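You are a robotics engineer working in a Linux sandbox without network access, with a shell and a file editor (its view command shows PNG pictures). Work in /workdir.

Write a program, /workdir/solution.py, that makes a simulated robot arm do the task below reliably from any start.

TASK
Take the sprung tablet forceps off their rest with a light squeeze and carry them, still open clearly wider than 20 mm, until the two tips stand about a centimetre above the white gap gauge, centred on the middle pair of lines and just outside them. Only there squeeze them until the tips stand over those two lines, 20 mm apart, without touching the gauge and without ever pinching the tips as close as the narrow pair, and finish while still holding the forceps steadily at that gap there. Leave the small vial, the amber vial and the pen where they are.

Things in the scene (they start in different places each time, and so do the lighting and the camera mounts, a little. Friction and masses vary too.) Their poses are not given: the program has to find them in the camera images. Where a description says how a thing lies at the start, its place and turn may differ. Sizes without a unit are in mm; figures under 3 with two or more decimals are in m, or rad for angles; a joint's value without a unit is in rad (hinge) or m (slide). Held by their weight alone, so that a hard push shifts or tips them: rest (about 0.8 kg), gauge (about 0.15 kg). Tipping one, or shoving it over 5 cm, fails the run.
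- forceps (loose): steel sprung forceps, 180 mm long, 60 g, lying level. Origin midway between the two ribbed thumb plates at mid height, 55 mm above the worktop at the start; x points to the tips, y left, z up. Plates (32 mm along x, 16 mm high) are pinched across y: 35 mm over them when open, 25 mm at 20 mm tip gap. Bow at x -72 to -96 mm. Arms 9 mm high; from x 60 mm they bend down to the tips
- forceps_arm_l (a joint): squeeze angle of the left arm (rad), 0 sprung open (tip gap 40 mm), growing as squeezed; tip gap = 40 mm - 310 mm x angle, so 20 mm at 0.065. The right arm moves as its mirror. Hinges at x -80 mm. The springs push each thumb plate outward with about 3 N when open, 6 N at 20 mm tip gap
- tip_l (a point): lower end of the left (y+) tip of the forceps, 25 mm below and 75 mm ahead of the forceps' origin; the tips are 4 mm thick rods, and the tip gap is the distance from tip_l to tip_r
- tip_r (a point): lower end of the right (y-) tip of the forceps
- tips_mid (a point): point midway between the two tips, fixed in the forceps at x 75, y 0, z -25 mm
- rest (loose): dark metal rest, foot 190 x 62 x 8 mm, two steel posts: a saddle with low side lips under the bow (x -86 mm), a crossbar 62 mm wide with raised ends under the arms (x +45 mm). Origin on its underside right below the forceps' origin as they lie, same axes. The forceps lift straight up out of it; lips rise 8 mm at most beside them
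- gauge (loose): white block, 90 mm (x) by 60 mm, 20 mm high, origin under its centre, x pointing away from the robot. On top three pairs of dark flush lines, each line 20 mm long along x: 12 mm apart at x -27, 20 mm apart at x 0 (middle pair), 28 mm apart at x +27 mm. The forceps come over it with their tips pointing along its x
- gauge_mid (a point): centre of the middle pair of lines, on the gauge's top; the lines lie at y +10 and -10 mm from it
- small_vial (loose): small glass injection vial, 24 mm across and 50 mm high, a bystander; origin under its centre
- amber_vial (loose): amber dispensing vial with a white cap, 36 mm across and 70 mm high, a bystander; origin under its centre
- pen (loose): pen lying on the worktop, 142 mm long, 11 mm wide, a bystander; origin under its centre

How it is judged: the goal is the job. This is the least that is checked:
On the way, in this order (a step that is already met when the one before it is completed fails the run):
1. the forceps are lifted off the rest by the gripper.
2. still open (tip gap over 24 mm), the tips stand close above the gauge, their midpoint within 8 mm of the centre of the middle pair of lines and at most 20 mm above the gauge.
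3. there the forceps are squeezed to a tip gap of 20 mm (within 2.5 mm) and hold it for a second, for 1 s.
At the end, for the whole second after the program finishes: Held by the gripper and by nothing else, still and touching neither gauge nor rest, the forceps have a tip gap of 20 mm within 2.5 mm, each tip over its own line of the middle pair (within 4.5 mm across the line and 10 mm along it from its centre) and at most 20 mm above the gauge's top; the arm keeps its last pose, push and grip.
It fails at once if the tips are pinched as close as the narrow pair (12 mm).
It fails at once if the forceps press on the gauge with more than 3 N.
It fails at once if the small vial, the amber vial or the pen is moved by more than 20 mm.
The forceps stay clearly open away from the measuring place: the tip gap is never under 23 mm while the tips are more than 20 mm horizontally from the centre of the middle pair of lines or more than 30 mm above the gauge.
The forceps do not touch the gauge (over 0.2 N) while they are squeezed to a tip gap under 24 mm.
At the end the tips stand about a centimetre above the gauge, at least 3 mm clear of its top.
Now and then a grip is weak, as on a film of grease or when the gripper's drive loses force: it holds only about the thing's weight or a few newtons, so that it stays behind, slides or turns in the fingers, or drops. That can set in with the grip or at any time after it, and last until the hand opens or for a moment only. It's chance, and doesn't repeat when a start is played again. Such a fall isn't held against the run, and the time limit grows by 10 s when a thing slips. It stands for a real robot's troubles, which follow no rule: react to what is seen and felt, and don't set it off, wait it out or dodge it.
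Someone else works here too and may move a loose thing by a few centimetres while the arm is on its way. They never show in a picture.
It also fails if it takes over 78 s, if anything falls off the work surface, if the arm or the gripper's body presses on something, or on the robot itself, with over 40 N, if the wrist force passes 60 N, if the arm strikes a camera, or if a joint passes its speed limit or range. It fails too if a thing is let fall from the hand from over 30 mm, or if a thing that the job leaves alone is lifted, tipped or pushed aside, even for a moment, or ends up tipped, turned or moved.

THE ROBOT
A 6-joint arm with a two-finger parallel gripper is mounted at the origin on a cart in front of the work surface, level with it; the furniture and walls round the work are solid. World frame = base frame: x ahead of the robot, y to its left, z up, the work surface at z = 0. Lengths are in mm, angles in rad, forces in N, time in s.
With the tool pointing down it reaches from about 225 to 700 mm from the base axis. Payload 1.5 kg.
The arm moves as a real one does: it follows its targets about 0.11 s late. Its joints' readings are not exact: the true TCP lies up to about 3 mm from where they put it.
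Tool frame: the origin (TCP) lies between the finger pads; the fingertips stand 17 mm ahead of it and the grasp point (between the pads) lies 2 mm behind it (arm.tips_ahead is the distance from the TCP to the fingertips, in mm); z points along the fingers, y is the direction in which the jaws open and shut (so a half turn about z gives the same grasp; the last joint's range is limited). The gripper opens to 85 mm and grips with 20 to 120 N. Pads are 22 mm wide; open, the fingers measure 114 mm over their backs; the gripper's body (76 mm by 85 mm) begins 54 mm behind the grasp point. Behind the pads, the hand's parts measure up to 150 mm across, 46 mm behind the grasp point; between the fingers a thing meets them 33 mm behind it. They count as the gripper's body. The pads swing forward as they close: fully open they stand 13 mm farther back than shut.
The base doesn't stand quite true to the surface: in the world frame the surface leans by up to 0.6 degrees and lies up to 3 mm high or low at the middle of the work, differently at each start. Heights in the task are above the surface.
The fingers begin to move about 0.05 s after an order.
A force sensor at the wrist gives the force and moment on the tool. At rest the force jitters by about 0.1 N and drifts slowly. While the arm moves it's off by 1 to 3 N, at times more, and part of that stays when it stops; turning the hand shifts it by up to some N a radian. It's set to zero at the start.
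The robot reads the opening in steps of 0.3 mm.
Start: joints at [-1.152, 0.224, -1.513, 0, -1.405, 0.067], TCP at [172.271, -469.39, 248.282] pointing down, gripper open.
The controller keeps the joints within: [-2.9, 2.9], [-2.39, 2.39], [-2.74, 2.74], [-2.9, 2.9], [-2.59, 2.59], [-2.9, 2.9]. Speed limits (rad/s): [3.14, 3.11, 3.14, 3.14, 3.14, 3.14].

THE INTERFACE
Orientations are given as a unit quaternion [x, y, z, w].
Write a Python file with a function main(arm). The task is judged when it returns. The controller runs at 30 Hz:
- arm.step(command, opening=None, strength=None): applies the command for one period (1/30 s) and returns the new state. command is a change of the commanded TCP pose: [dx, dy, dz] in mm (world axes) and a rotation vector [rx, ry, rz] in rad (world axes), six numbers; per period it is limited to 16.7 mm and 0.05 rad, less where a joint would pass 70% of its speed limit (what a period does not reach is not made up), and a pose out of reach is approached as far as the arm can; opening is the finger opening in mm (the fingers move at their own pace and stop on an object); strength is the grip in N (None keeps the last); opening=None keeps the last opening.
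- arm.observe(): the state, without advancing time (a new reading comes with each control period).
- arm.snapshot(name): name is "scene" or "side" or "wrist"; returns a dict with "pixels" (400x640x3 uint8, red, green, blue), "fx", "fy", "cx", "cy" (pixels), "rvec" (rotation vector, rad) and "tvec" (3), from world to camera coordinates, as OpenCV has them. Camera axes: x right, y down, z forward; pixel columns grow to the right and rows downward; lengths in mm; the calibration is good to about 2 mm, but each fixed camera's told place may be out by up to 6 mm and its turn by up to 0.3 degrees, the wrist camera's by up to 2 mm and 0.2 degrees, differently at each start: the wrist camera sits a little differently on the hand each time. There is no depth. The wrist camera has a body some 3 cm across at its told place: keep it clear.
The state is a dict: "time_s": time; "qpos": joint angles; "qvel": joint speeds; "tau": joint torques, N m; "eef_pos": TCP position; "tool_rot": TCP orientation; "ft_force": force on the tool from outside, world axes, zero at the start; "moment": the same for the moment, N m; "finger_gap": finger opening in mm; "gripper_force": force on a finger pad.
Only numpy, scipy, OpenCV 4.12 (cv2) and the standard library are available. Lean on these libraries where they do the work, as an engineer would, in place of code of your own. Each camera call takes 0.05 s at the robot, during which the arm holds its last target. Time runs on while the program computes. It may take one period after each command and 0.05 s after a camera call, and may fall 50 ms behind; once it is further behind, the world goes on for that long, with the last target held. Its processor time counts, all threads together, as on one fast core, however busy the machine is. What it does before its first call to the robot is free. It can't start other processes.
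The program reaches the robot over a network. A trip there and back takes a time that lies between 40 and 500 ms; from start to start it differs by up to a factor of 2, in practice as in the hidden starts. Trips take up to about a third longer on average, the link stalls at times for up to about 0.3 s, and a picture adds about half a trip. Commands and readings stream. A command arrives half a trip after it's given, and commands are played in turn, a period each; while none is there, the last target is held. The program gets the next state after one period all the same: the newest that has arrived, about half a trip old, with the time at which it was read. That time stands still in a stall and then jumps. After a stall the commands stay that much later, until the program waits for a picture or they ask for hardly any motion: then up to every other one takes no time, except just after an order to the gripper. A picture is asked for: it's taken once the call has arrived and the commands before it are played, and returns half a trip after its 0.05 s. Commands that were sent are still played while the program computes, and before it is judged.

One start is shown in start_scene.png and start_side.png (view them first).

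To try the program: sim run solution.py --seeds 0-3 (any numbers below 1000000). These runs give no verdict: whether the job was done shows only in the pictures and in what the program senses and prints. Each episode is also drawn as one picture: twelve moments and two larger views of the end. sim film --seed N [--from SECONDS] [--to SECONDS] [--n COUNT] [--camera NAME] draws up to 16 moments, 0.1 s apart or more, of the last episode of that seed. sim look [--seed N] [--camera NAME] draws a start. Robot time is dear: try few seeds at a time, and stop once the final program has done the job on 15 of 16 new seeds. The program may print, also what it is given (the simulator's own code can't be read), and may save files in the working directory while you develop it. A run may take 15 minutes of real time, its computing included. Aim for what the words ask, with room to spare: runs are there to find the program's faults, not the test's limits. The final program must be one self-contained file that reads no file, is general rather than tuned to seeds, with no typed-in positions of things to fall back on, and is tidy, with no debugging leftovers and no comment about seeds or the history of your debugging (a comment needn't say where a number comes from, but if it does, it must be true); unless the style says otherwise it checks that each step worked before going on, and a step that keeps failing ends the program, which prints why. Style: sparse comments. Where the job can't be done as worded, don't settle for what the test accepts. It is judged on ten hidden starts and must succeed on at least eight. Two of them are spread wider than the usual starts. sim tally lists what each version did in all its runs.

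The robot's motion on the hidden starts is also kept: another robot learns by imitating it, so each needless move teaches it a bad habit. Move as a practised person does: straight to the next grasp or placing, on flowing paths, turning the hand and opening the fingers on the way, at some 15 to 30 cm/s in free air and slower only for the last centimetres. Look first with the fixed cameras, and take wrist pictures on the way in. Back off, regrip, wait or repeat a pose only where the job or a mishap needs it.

View /workdir/start_scene.png

View /workdir/start_side.png

```bash
cd /workdir; ls -la; sim --help; sim run --help; sim look --help; sim film --help; nproc; python3 -V
```

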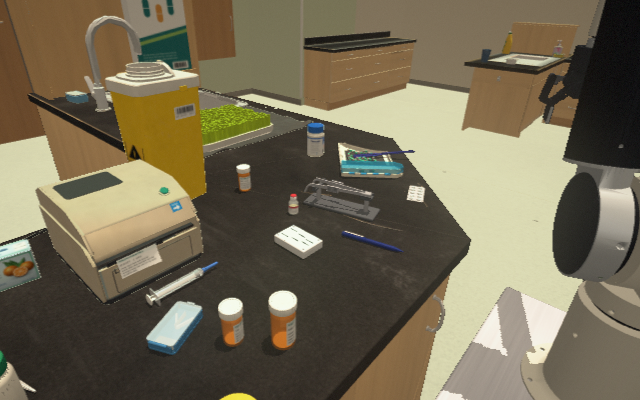

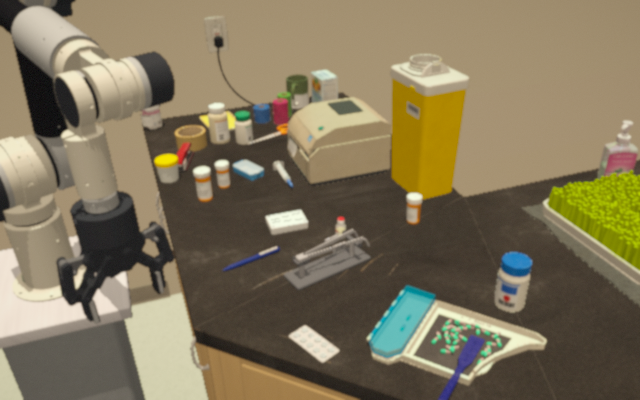

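```text
total 712
drwxr-xr-x  3 agent agent   4096 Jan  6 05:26 .
drwxr-xr-x 23 root  root    4096 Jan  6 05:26 ..
drwxr-xr-x  2 agent agent   4096 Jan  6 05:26 pics
-rw-r--r--  1 agent agent 370559 Jan  1  1970 start_scene.png
-rw-r--r--  1 agent agent 342097 Jan  1  1970 start_side.png
usage: sim [-h] {run,look,film,tally} ...

positional arguments:
  {run,look,film,tally}

options:
  -h, --help            show this help message and exit
usage: sim run [-h] [--seeds SEEDS] [--film] program

positional arguments:
  program

options:
  -h, --help     show this help message and exit
  --seeds SEEDS
  --film
usage: sim look [-h] [--seed SEED] [--camera CAMERA]

options:
  -h, --help       show this help message and exit
  --seed SEED
  --camera CAMERA
usage: sim film [-h] [--seed SEED] [--from START] [--to STOP] [--n N]
                [--camera CAMERA]

options:
  -h, --help       show this help message and exit
  --seed SEED
  --from START
  --to STOP
  --n N
  --camera CAMERA
4
Python 3.13.15
```

```bash
cd /workdir; for s in 1 2 3 4 5 6; do sim look --seed $s; done; sim look --seed 1 --camera wrist; ls pics; python3 -c "import scipy,cv2,numpy;print(scipy.__version__,cv2.__version__,numpy.__version__)"; pip list 2>/dev/null
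```

```text
picture: /workdir/pics/look_1.png
picture: /workdir/pics/look_2.png
picture: /workdir/pics/look_3.png
picture: /workdir/pics/look_4.png
picture: /workdir/pics/look_5.png
picture: /workdir/pics/look_6.png
picture: /workdir/pics/look_7.png
look_1.png
look_2.png
look_3.png
look_4.png
look_5.png
look_6.png
look_7.png
1.16.1 4.12.0 2.3.5
```

```bash
cd /workdir; python3 -c "
import cv2,numpy as np
im=[cv2.imread(f'pics/look_{i}.png') for i in range(1,8)]
print([i.shape for i in im])
cv2.imwrite('m.png',np.vstack([np.hstack(im[0:2]),np.hstack(im[2:4]),np.hstack(im[4:6])]))"
```

View /workdir/m.png

View /workdir/pics/look_7.png

```text
[(400, 640, 3), (400, 640, 3), (400, 640, 3), (400, 640, 3), (400, 640, 3), (400, 640, 3), (400, 640, 3)]
```

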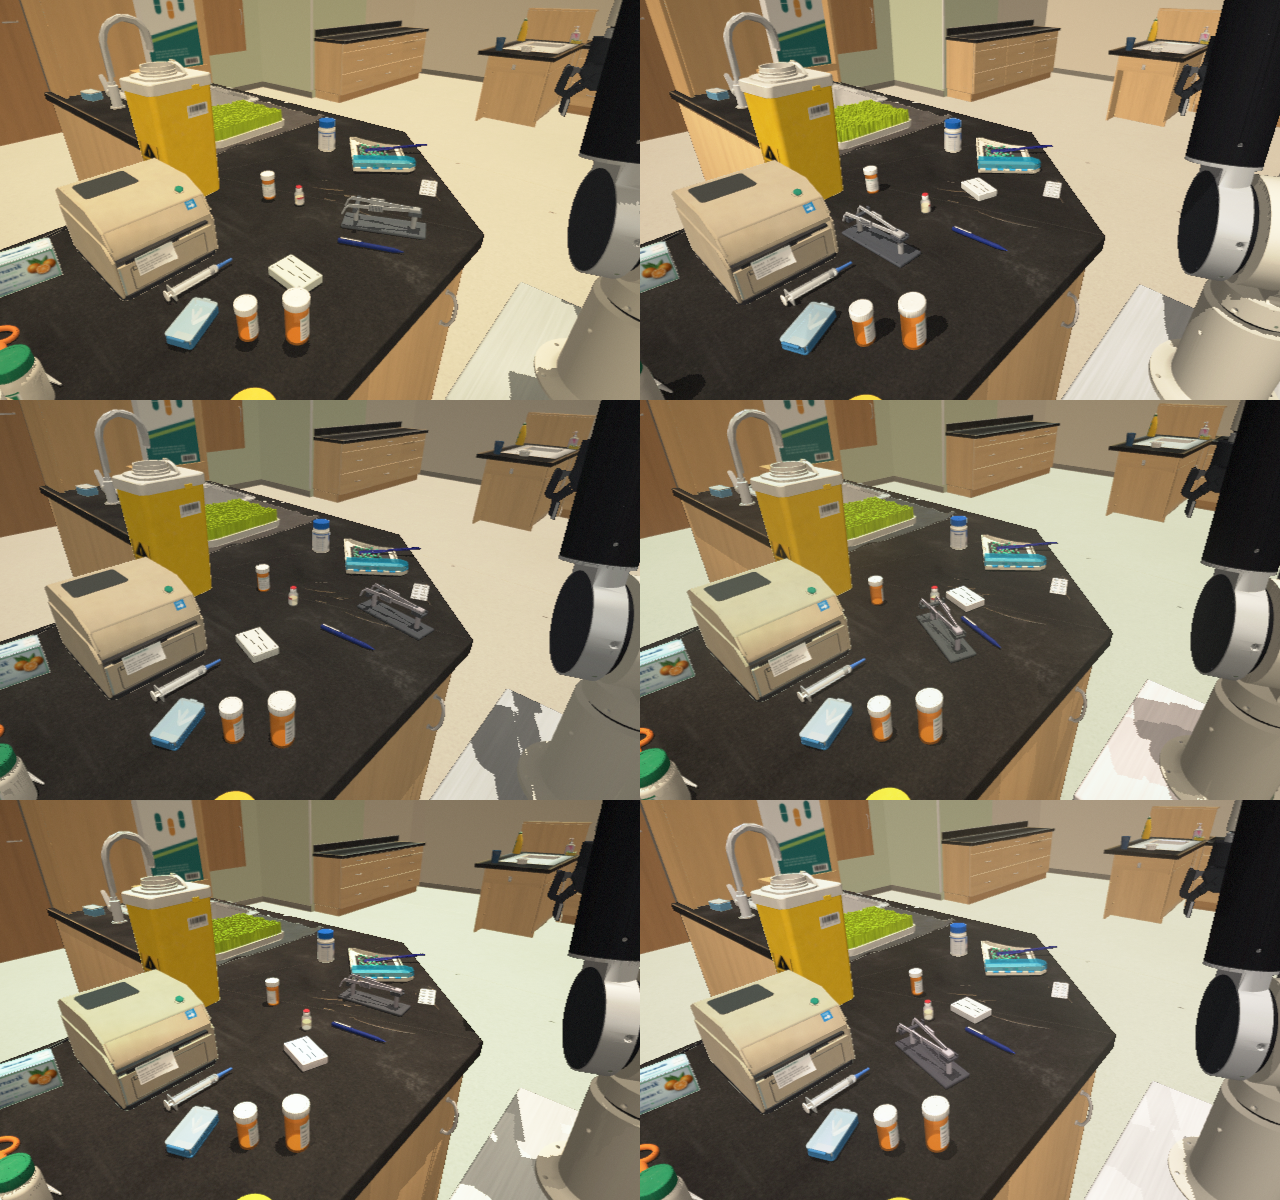

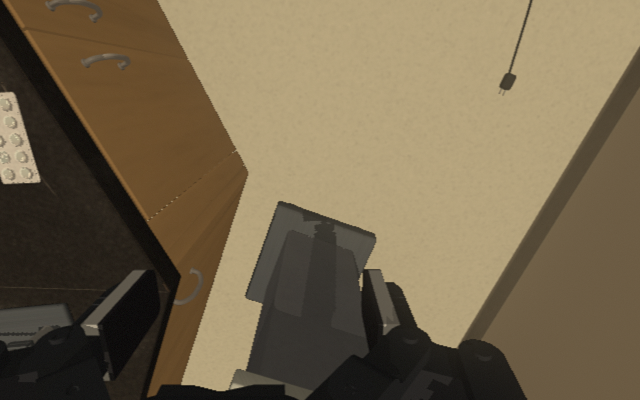

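```bash
cd /workdir; mkdir -p d; cat > probe.py <<'E'
import pickle,time,os,numpy as np
def main(arm):
    s=arm.observe(); print(s, arm.tips_ahead, [a for a in dir(arm) if not a.startswith('_')])
    o={'s':s}
    for n in('scene','side','wrist'):
        o[n]=arm.snapshot(n); print(n,{k:v for k,v in o[n].items() if k!='pixels'},arm.observe()['time_s'])
    k=len([f for f in os.listdir('/workdir/d') if f.startswith('p')])
    pickle.dump(o,open(f'/workdir/d/p{k}_{os.getpid()}.pkl','wb'))
E
sim run probe.py --seeds 1-4; ls d pics
```

```text
seed 1: ran (2.08 s)
  peaks (forces smoothed over 0.04 s; joint_speed as a share of its limit): {'wrist_N': 0.02, 'joint_speed': 0.0}
  printed:
    {'time_s': 0.0, 'qpos': array([-1.15240738e+00,  2.24359302e-01, -1.51387465e+00,  1.09570834e-04,
           -1.40460108e+00,  6.66008942e-02]), 'qvel': array([-2.75218485e-04,  4.07764556e-04, -1.36725961e-03,  4.57874178e-05,
            1.91202943e-03,  1.27623292e-03]), 'tau': array([  0.19521265, -18.11856396,  12.74076371,  -0.61602818,
             0.05847893,   0.05196485]), 'eef_pos': array([ 172.19343251, -469.14733114,  247.71500509]), 'tool_rot': array([ 8.19926614e-01, -5.72468303e-01, -5.03956345e-04, -3.67176212e-04]), 'ft_force': array([0., 0., 0.]), 'moment': array([0.00670959, 0.0044728 , 0.00252825]), 'gripper_force': 0.0, 'finger_gap': 85.39999999999999} 17.0 ['MotionError', 'observe', 'snapshot', 'step', 'tips_ahead']
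    scene {'fx': 380.04167912817854, 'fy': 380.04167912817854, 'cx': 311.81901429191277, 'cy': 195.42188503085646, 'rvec': array([ 0.88419197, -2.26613116,  1.33174837]), 'tvec': array([399.6722128 , 266.54672448, 526.32321629])} 0.1833
    side {'fx': 589.8903284020342, 'fy': 589.8903284020342, 'cx': 322.3394293134, 'cy': 215.76412259290862, 'rvec': array([ 2.14638942, -0.34805198,  0.1603465 ]), 'tvec': array([-571.20605247,   95.46001675, 1277.64182003])} 0.4583
    wrist {'fx': 353.62905244380465, 'fy': 353.62905244380465, 'cx': 314.93961537324554, 'cy': 199.4763379483186, 'rvec': array([-0.53138644,  3.00020725,  0.48898386]), 'tvec': array([-21.61669455, 432.4729812 , 539.67925231])} 0.7167
seed 2: ran (1.96 s)
  peaks (forces smoothed over 0.04 s; joint_speed as a share of its limit): {'wrist_N': 0.02, 'joint_speed': 0.0}
  printed:
    {'time_s': 0.0, 'qpos': array([-1.15239249e+00,  2.24357994e-01, -1.51387450e+00,  1.15669760e-04,
           -1.40460384e+00,  6.66020457e-02]), 'qvel': array([-0.00021076, -0.00064549,  0.00029971,  0.0007632 ,  0.00231586,
           -0.00088975]), 'tau': array([-4.98225631e-02, -2.50566181e+01,  1.27227257e+01, -6.49701130e-01,
            7.54506626e-03, -4.02228733e-02]), 'eef_pos': array([ 172.20170231, -469.14334023,  247.71544322]), 'tool_rot': array([ 8.19930257e-01, -5.72463085e-01, -5.02968170e-04, -3.70086294e-04]), 'ft_force': array([0., 0., 0.]), 'moment': array([-0.000103  ,  0.00097476,  0.00073506]), 'gripper_force': 0.0, 'finger_gap': 85.39999999999999} 17.0 ['MotionError', 'observe', 'snapshot', 'step', 'tips_ahead']
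    scene {'fx': 380.04167912817854, 'fy': 380.04167912817854, 'cx': 311.81901429191277, 'cy': 195.42188503085646, 'rvec': array([ 0.86578578, -2.27875164,  1.32912034]), 'tvec': array([363.78414807, 263.33466369, 533.96239544])} 0.1583
    side {'fx': 589.8903284020342, 'fy': 589.8903284020342, 'cx': 322.3394293134, 'cy': 215.76412259290862, 'rvec': array([ 2.09648991, -0.34235055,  0.17041149]), 'tvec': array([-575.76556616,  139.79496403, 1270.43532643])} 0.3833
    wrist {'fx': 353.62905244380465, 'fy': 353.62905244380465, 'cx': 314.93961537324554, 'cy': 199.4763379483186, 'rvec': array([-0.53140549,  3.00020626,  0.48898537]), 'tvec': array([-21.61631618, 432.47505584, 539.67860119])} 0.6083
seed 3: ran (1.83 s)
  peaks (forces smoothed over 0.04 s; joint_speed as a share of its limit): {'wrist_N': 0.03, 'joint_speed': 0.0}
  printed:
    {'time_s': 0.0, 'qpos': array([-1.15238955e+00,  2.24361645e-01, -1.51387417e+00,  1.17328757e-04,
           -1.40459755e+00,  6.65999557e-02]), 'qvel': array([-7.88969023e-04,  7.62234502e-04, -1.53902726e-04,  8.47363187e-04,
           -2.31360951e-05, -1.17912882e-03]), 'tau': array([-1.80886337e-01, -1.83344458e+01,  1.26806363e+01, -5.97927704e-01,
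            1.98170171e-02, -7.98327357e-03]), 'eef_pos': array([ 172.20428245, -469.14436711,  247.71368343]), 'tool_rot': array([ 8.19931617e-01, -5.72461138e-01, -5.01274487e-04, -3.70019360e-04]), 'ft_force': array([0., 0., 0.]), 'moment': array([-0.00528209,  0.00082732,  0.00402667]), 'gripper_force': 0.0, 'finger_gap': 85.39999999999999} 17.0 ['MotionError', 'observe', 'snapshot', 'step', 'tips_ahead']
    scene {'fx': 380.04167912817854, 'fy': 380.04167912817854, 'cx': 311.81901429191277, 'cy': 195.42188503085646, 'rvec': array([ 0.89333505, -2.25572487,  1.3483059 ]), 'tvec': array([375.52110941, 273.37712371, 530.33935482])} 0.125
    side {'fx': 589.8903284020342, 'fy': 589.8903284020342, 'cx': 322.3394293134, 'cy': 215.76412259290862, 'rvec': array([ 2.12275022, -0.30784286,  0.21592616]), 'tvec': array([-577.19232577,   82.97865252, 1266.54056902])} 0.3083
    wrist {'fx': 353.62905244380465, 'fy': 353.62905244380465, 'cx': 314.93961537324554, 'cy': 199.4763379483186, 'rvec': array([-0.53141254,  3.00020649,  0.48898575]), 'tvec': array([-21.61126194, 432.4741558 , 539.67900689])} 0.4917
seed 4: ran (1.97 s)
  peaks (forces smoothed over 0.04 s; joint_speed as a share of its limit): {'wrist_N': 0.02, 'joint_speed': 0.0}
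  printed:
    {'time_s': 0.0, 'qpos': array([-1.15240553e+00,  2.24360724e-01, -1.51387371e+00,  1.12504077e-04,
           -1.40459988e+00,  6.65999302e-02]), 'qvel': array([-0.00017692,  0.00039055, -0.00063061, -0.00084297, -0.00079684,
            0.00034151]), 'tau': array([  0.14865876, -18.25323982,  12.68979033,  -0.60654508,
            -0.05211973,  -0.03052926]), 'eef_pos': array([ 172.19533161, -469.14726163,  247.71455488]), 'tool_rot': array([ 8.19927280e-01, -5.72467351e-01, -5.02903321e-04, -3.68229646e-04]), 'ft_force': array([0., 0., 0.]), 'moment': array([ 0.000937  , -0.0017525 ,  0.00820086]), 'gripper_force': 0.0, 'finger_gap': 85.39999999999999} 17.0 ['MotionError', 'observe', 'snapshot', 'step', 'tips_ahead']
    scene {'fx': 380.04167912817854, 'fy': 380.04167912817854, 'cx': 311.81901429191277, 'cy': 195.42188503085646, 'rvec': array([ 0.87903908, -2.29302925,  1.33465963]), 'tvec': array([386.44025896, 276.2682466 , 555.67081341])} 0.1667
    side {'fx': 589.8903284020342, 'fy': 589.8903284020342, 'cx': 322.3394293134, 'cy': 215.76412259290862, 'rvec': array([ 2.12945061, -0.33081242,  0.19685553]), 'tvec': array([-584.59953033,  111.8854539 , 1268.42424873])} 0.3833
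    wrist {'fx': 353.62905244380465, 'fy': 353.62905244380465, 'cx': 314.93961537324554, 'cy': 199.4763379483186, 'rvec': array([-0.53138861,  3.00020739,  0.48898402]), 'tvec': array([-21.61645934, 432.47289028, 539.67870006])} 0.6
4 run
d:
p0_979.pkl
p1_978.pkl
p2_976.pkl
p3_977.pkl

pics:
look_1.png
look_2.png
look_3.png
look_4.png
look_5.png
look_6.png
look_7.png
```

```bash
cd /workdir; cat > u.py <<'E'
import pickle,glob,cv2,numpy as np
from scipy.spatial.transform import Rotation as Rot
np.set_printoptions(precision=2,suppress=True,linewidth=160)
def proj(c,P):
    R=Rot.from_rotvec(c['rvec']).as_matrix(); q=np.asarray(P)@R.T+c['tvec']
    return np.stack([q[...,0]/q[...,2]*c['fx']+c['cx'],q[...,1]/q[...,2]*c['fy']+c['cy']],-1)
def ortho(c,z,x0=150,x1=800,y0=-450,y1=450,s=1):
    X,Y=np.meshgrid(np.arange(x1,x0,-s),np.arange(y1,y0,-s),indexing='ij')
    uv=proj(c,np.stack([X,Y,0*X+z],-1)).astype('f4')
    return cv2.remap(c['pixels'][...,::-1].copy(),uv[...,0],uv[...,1],cv2.INTER_CUBIC)
E
python3 -c "
from u import *
rows=[]
for f in sorted(glob.glob('d/p*')):
    o=pickle.load(open(f,'rb'))
    for n in ('scene','side','wrist'):
        c=o[n];R=Rot.from_rotvec(c['rvec']).as_matrix();p=-R.T@c['tvec'];print(n,p)
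    T=Rot.from_quat(o['s']['tool_rot']).as_matrix()
    print(T.T@(p-o['s']['eef_pos']));print(T.T@R.T);print(T)
    rows.append(np.hstack([ortho(o[n],8) for n in ('scene','side')]))
cv2.imwrite('m.png',np.vstack(rows[:3]))
"
```

View /workdir/m.png

```text
scene [ 51.63 505.12 489.08]
side [  216.44 -1142.6    769.27]
wrist [ 179.23 -553.55  374.46]
[  81.5    22.48 -126.85]
[[-0.   -0.95 -0.32]
 [ 1.   -0.   -0.  ]
 [ 0.   -0.32  0.95]]
[[ 0.34 -0.94 -0.  ]
 [-0.94 -0.34  0.  ]
 [-0.   -0.   -1.  ]]
scene [ 46.09 491.45 493.11]
side [  245.8  -1143.31   772.97]
wrist [ 179.22 -553.55  374.46]
[  81.5    22.49 -126.84]
[[-0.   -0.95 -0.32]
 [ 1.   -0.   -0.  ]
 [ 0.   -0.32  0.95]]
[[ 0.34 -0.94 -0.  ]
 [-0.94 -0.34  0.  ]
 [-0.   -0.   -1.  ]]
scene [ 71.82 513.81 488.51]
side [  248.62 -1132.44   789.64]
wrist [ 179.22 -553.55  374.46]
[  81.49   22.48 -126.85]
[[-0.   -0.95 -0.32]
 [ 1.   -0.   -0.  ]
 [ 0.   -0.32  0.95]]
[[ 0.34 -0.94 -0.  ]
 [-0.94 -0.34  0.  ]
 [-0.   -0.   -1.  ]]
scene [ 66.   518.25 511.37]
side [  235.76 -1130.2    793.88]
wrist [ 179.22 -553.55  374.46]
[  81.49   22.48 -126.85]
[[-0.   -0.95 -0.32]
 [ 1.   -0.   -0.  ]
 [ 0.   -0.32  0.95]]
[[ 0.34 -0.94 -0.  ]
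 [-0.94 -0.34  0.  ]
 [-0.   -0.   -1.  ]]
```

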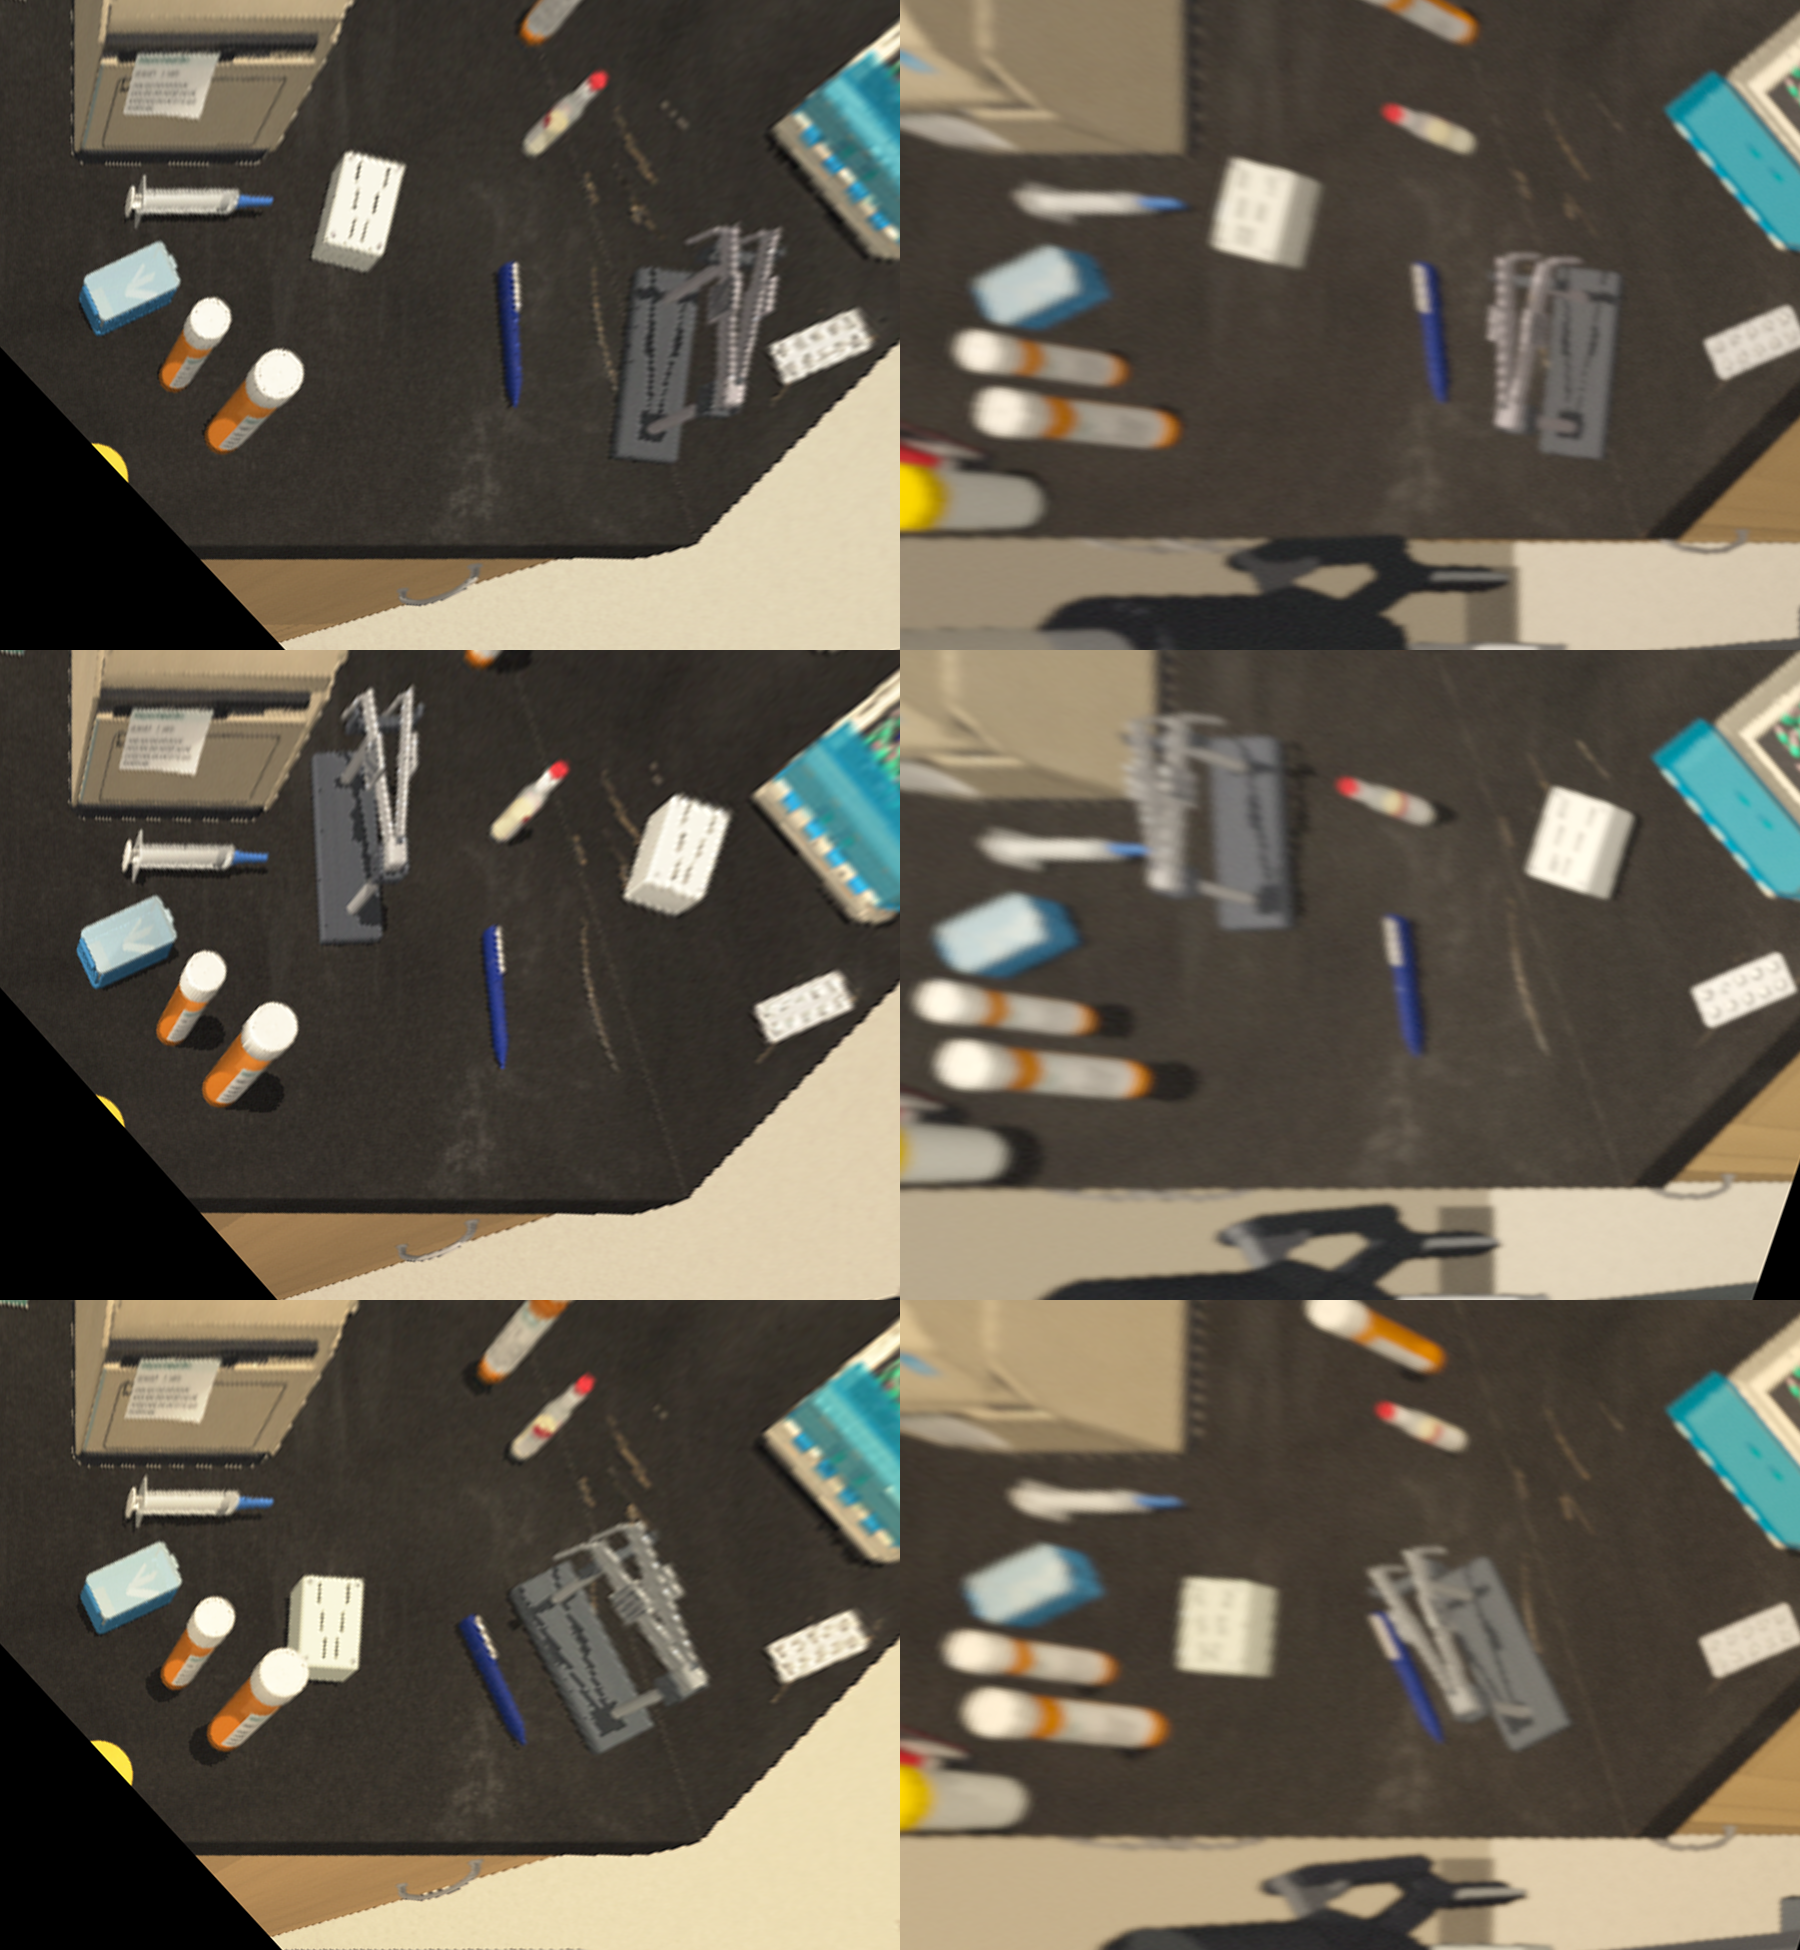

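```bash
cd /workdir; cat > base.py <<'E'
import cv2
import numpy as np
from scipy.spatial.transform import Rotation as Rot
DT=1/30
class Cam:
    def __init__(s,c):
        s.rgb=c['pixels']; s.R=Rot.from_rotvec(c['rvec']).as_matrix(); s.t=np.asarray(c['tvec'],float)
        s.f=np.array([c['fx'],c['fy']]); s.c=np.array([c['cx'],c['cy']]); s.pos=-s.R.T@s.t
    def project(s,P):
        q=P@s.R.T+s.t
        return q[...,:2]/q[...,2:]*s.f+s.c
    def plan(s,img,z,x0,y0,nx,ny,res):
        K=np.array([[s.f[0],0,s.c[0]],[0,s.f[1],s.c[1]],[0,0,1]])
        H=K@np.column_stack([s.R[:,0]*res,s.R[:,1]*res,s.R@[x0,y0,z]+s.t])
        return cv2.warpPerspective(img,H,(nx,ny),flags=cv2.INTER_LINEAR|cv2.WARP_INVERSE_MAP)
def feats(c):
    im=c.rgb.astype('f4'); lo=im.min(2); hi=im.max(2)
    return lo,hi
def kern(fn,yaw,half,res):
    n=int(half/res); g=np.arange(-n,n+1)*res; X,Y=np.meshgrid(g,g); c,s=np.cos(yaw),np.sin(yaw)
    ins,ring=fn(c*X+s*Y,-s*X+c*Y)
    return (ins/ins.sum()-ring/ring.sum()).astype('f4')
def rect(cx,hx,hy,m):
    def f(x,y):
        d=np.maximum(abs(x-cx)-hx,abs(y)-hy); return d<0,(d>0)&(d<m)
    return f
def vee(x,y):
    d=abs(abs(y)-(5+(x+80)*.1)); a=(x>-92)&(x<62)
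    return a&(d<5),a&(d>5)&(d<14)
def coarse(cams,dbg=None):
    res=4;G=(200,-450,145,225,res)
    W=[];F=[];V=[]
    for c in cams:
        lo,hi=feats(c)
        table=np.median(c.plan(lo,0,*G))
        white=np.clip((lo-table-50)/60,0,1)*((hi-lo)<.3*hi)
        grey=np.clip((lo-table-5)/20,0,1)*((hi-lo)<.2*hi)
        steel=np.clip((lo-table-25)/50,0,1)*((hi-lo)<.2*hi)
        W.append(c.plan(white.astype('f4'),20,*G));F.append(c.plan(grey.astype('f4'),8,*G));V.append(c.plan(steel.astype('f4'),57,*G))
    W=np.minimum(*W);F=np.mean(F,0);V=np.mean(V,0)
    if dbg is not None: dbg.append(np.hstack([W,F,V]))
    out=[]
    for terms,half in (([(W,rect(0,45,30,12))],70),([(F,rect(-20,95,31,12)),(V,vee)],135)):
        best=[]
        for yaw in np.radians(np.arange(-90,90,6)):
            S=sum(cv2.filter2D(I,-1,kern(f,yaw,half,res),borderType=cv2.BORDER_CONSTANT) for I,f in terms)
            _,m,_,(i,j)=cv2.minMaxLoc(S); best.append((m,G[0]+i*res,G[1]+j*res,yaw))
        b=max(best); out.append(b)
        if dbg is not None: print(np.array(b),max([q[0] for q in best if np.hypot(q[1]-b[1],q[2]-b[2])>60]+[0]))
    return out
E
python3 -c "
from u import *;from base import *
import time
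d=[]
for f in sorted(glob.glob('d/p*')):
    o=pickle.load(open(f,'rb'));t=time.time();coarse([Cam(o['scene']),Cam(o['side'])],d);print(time.time()-t)
cv2.imwrite('m.png',cv2.resize(np.vstack(d)*255,None,fx=2,fy=2))
"
```

View /workdir/m.png

```text
[   0.79  228.   -406.     -1.57] 0.6913039088249207
[   0.73  228.   -378.     -1.57] 0.5393440127372742
0.18445491790771484
[   0.7   600.   -226.     -0.31] 0.6212157607078552
[  0.87 628.   102.     0.  ] 0.4578040838241577
0.17824625968933105
[  0.75 468.   126.    -0.1 ] 0.6654263138771057
[   0.57  460.   -138.      0.52] 0.4399232566356659
0.18351459503173828
[   0.83  600.   -150.     -0.21] 0.7689935564994812
[  1.04 560.   -10.    -0.42] 0.7336565852165222
0.1903979778289795
[ WARN:0@0.915] global loadsave.cpp:1063 imwrite_ Unsupported depth image for selected encoder is fallbacked to CV_8U.
```

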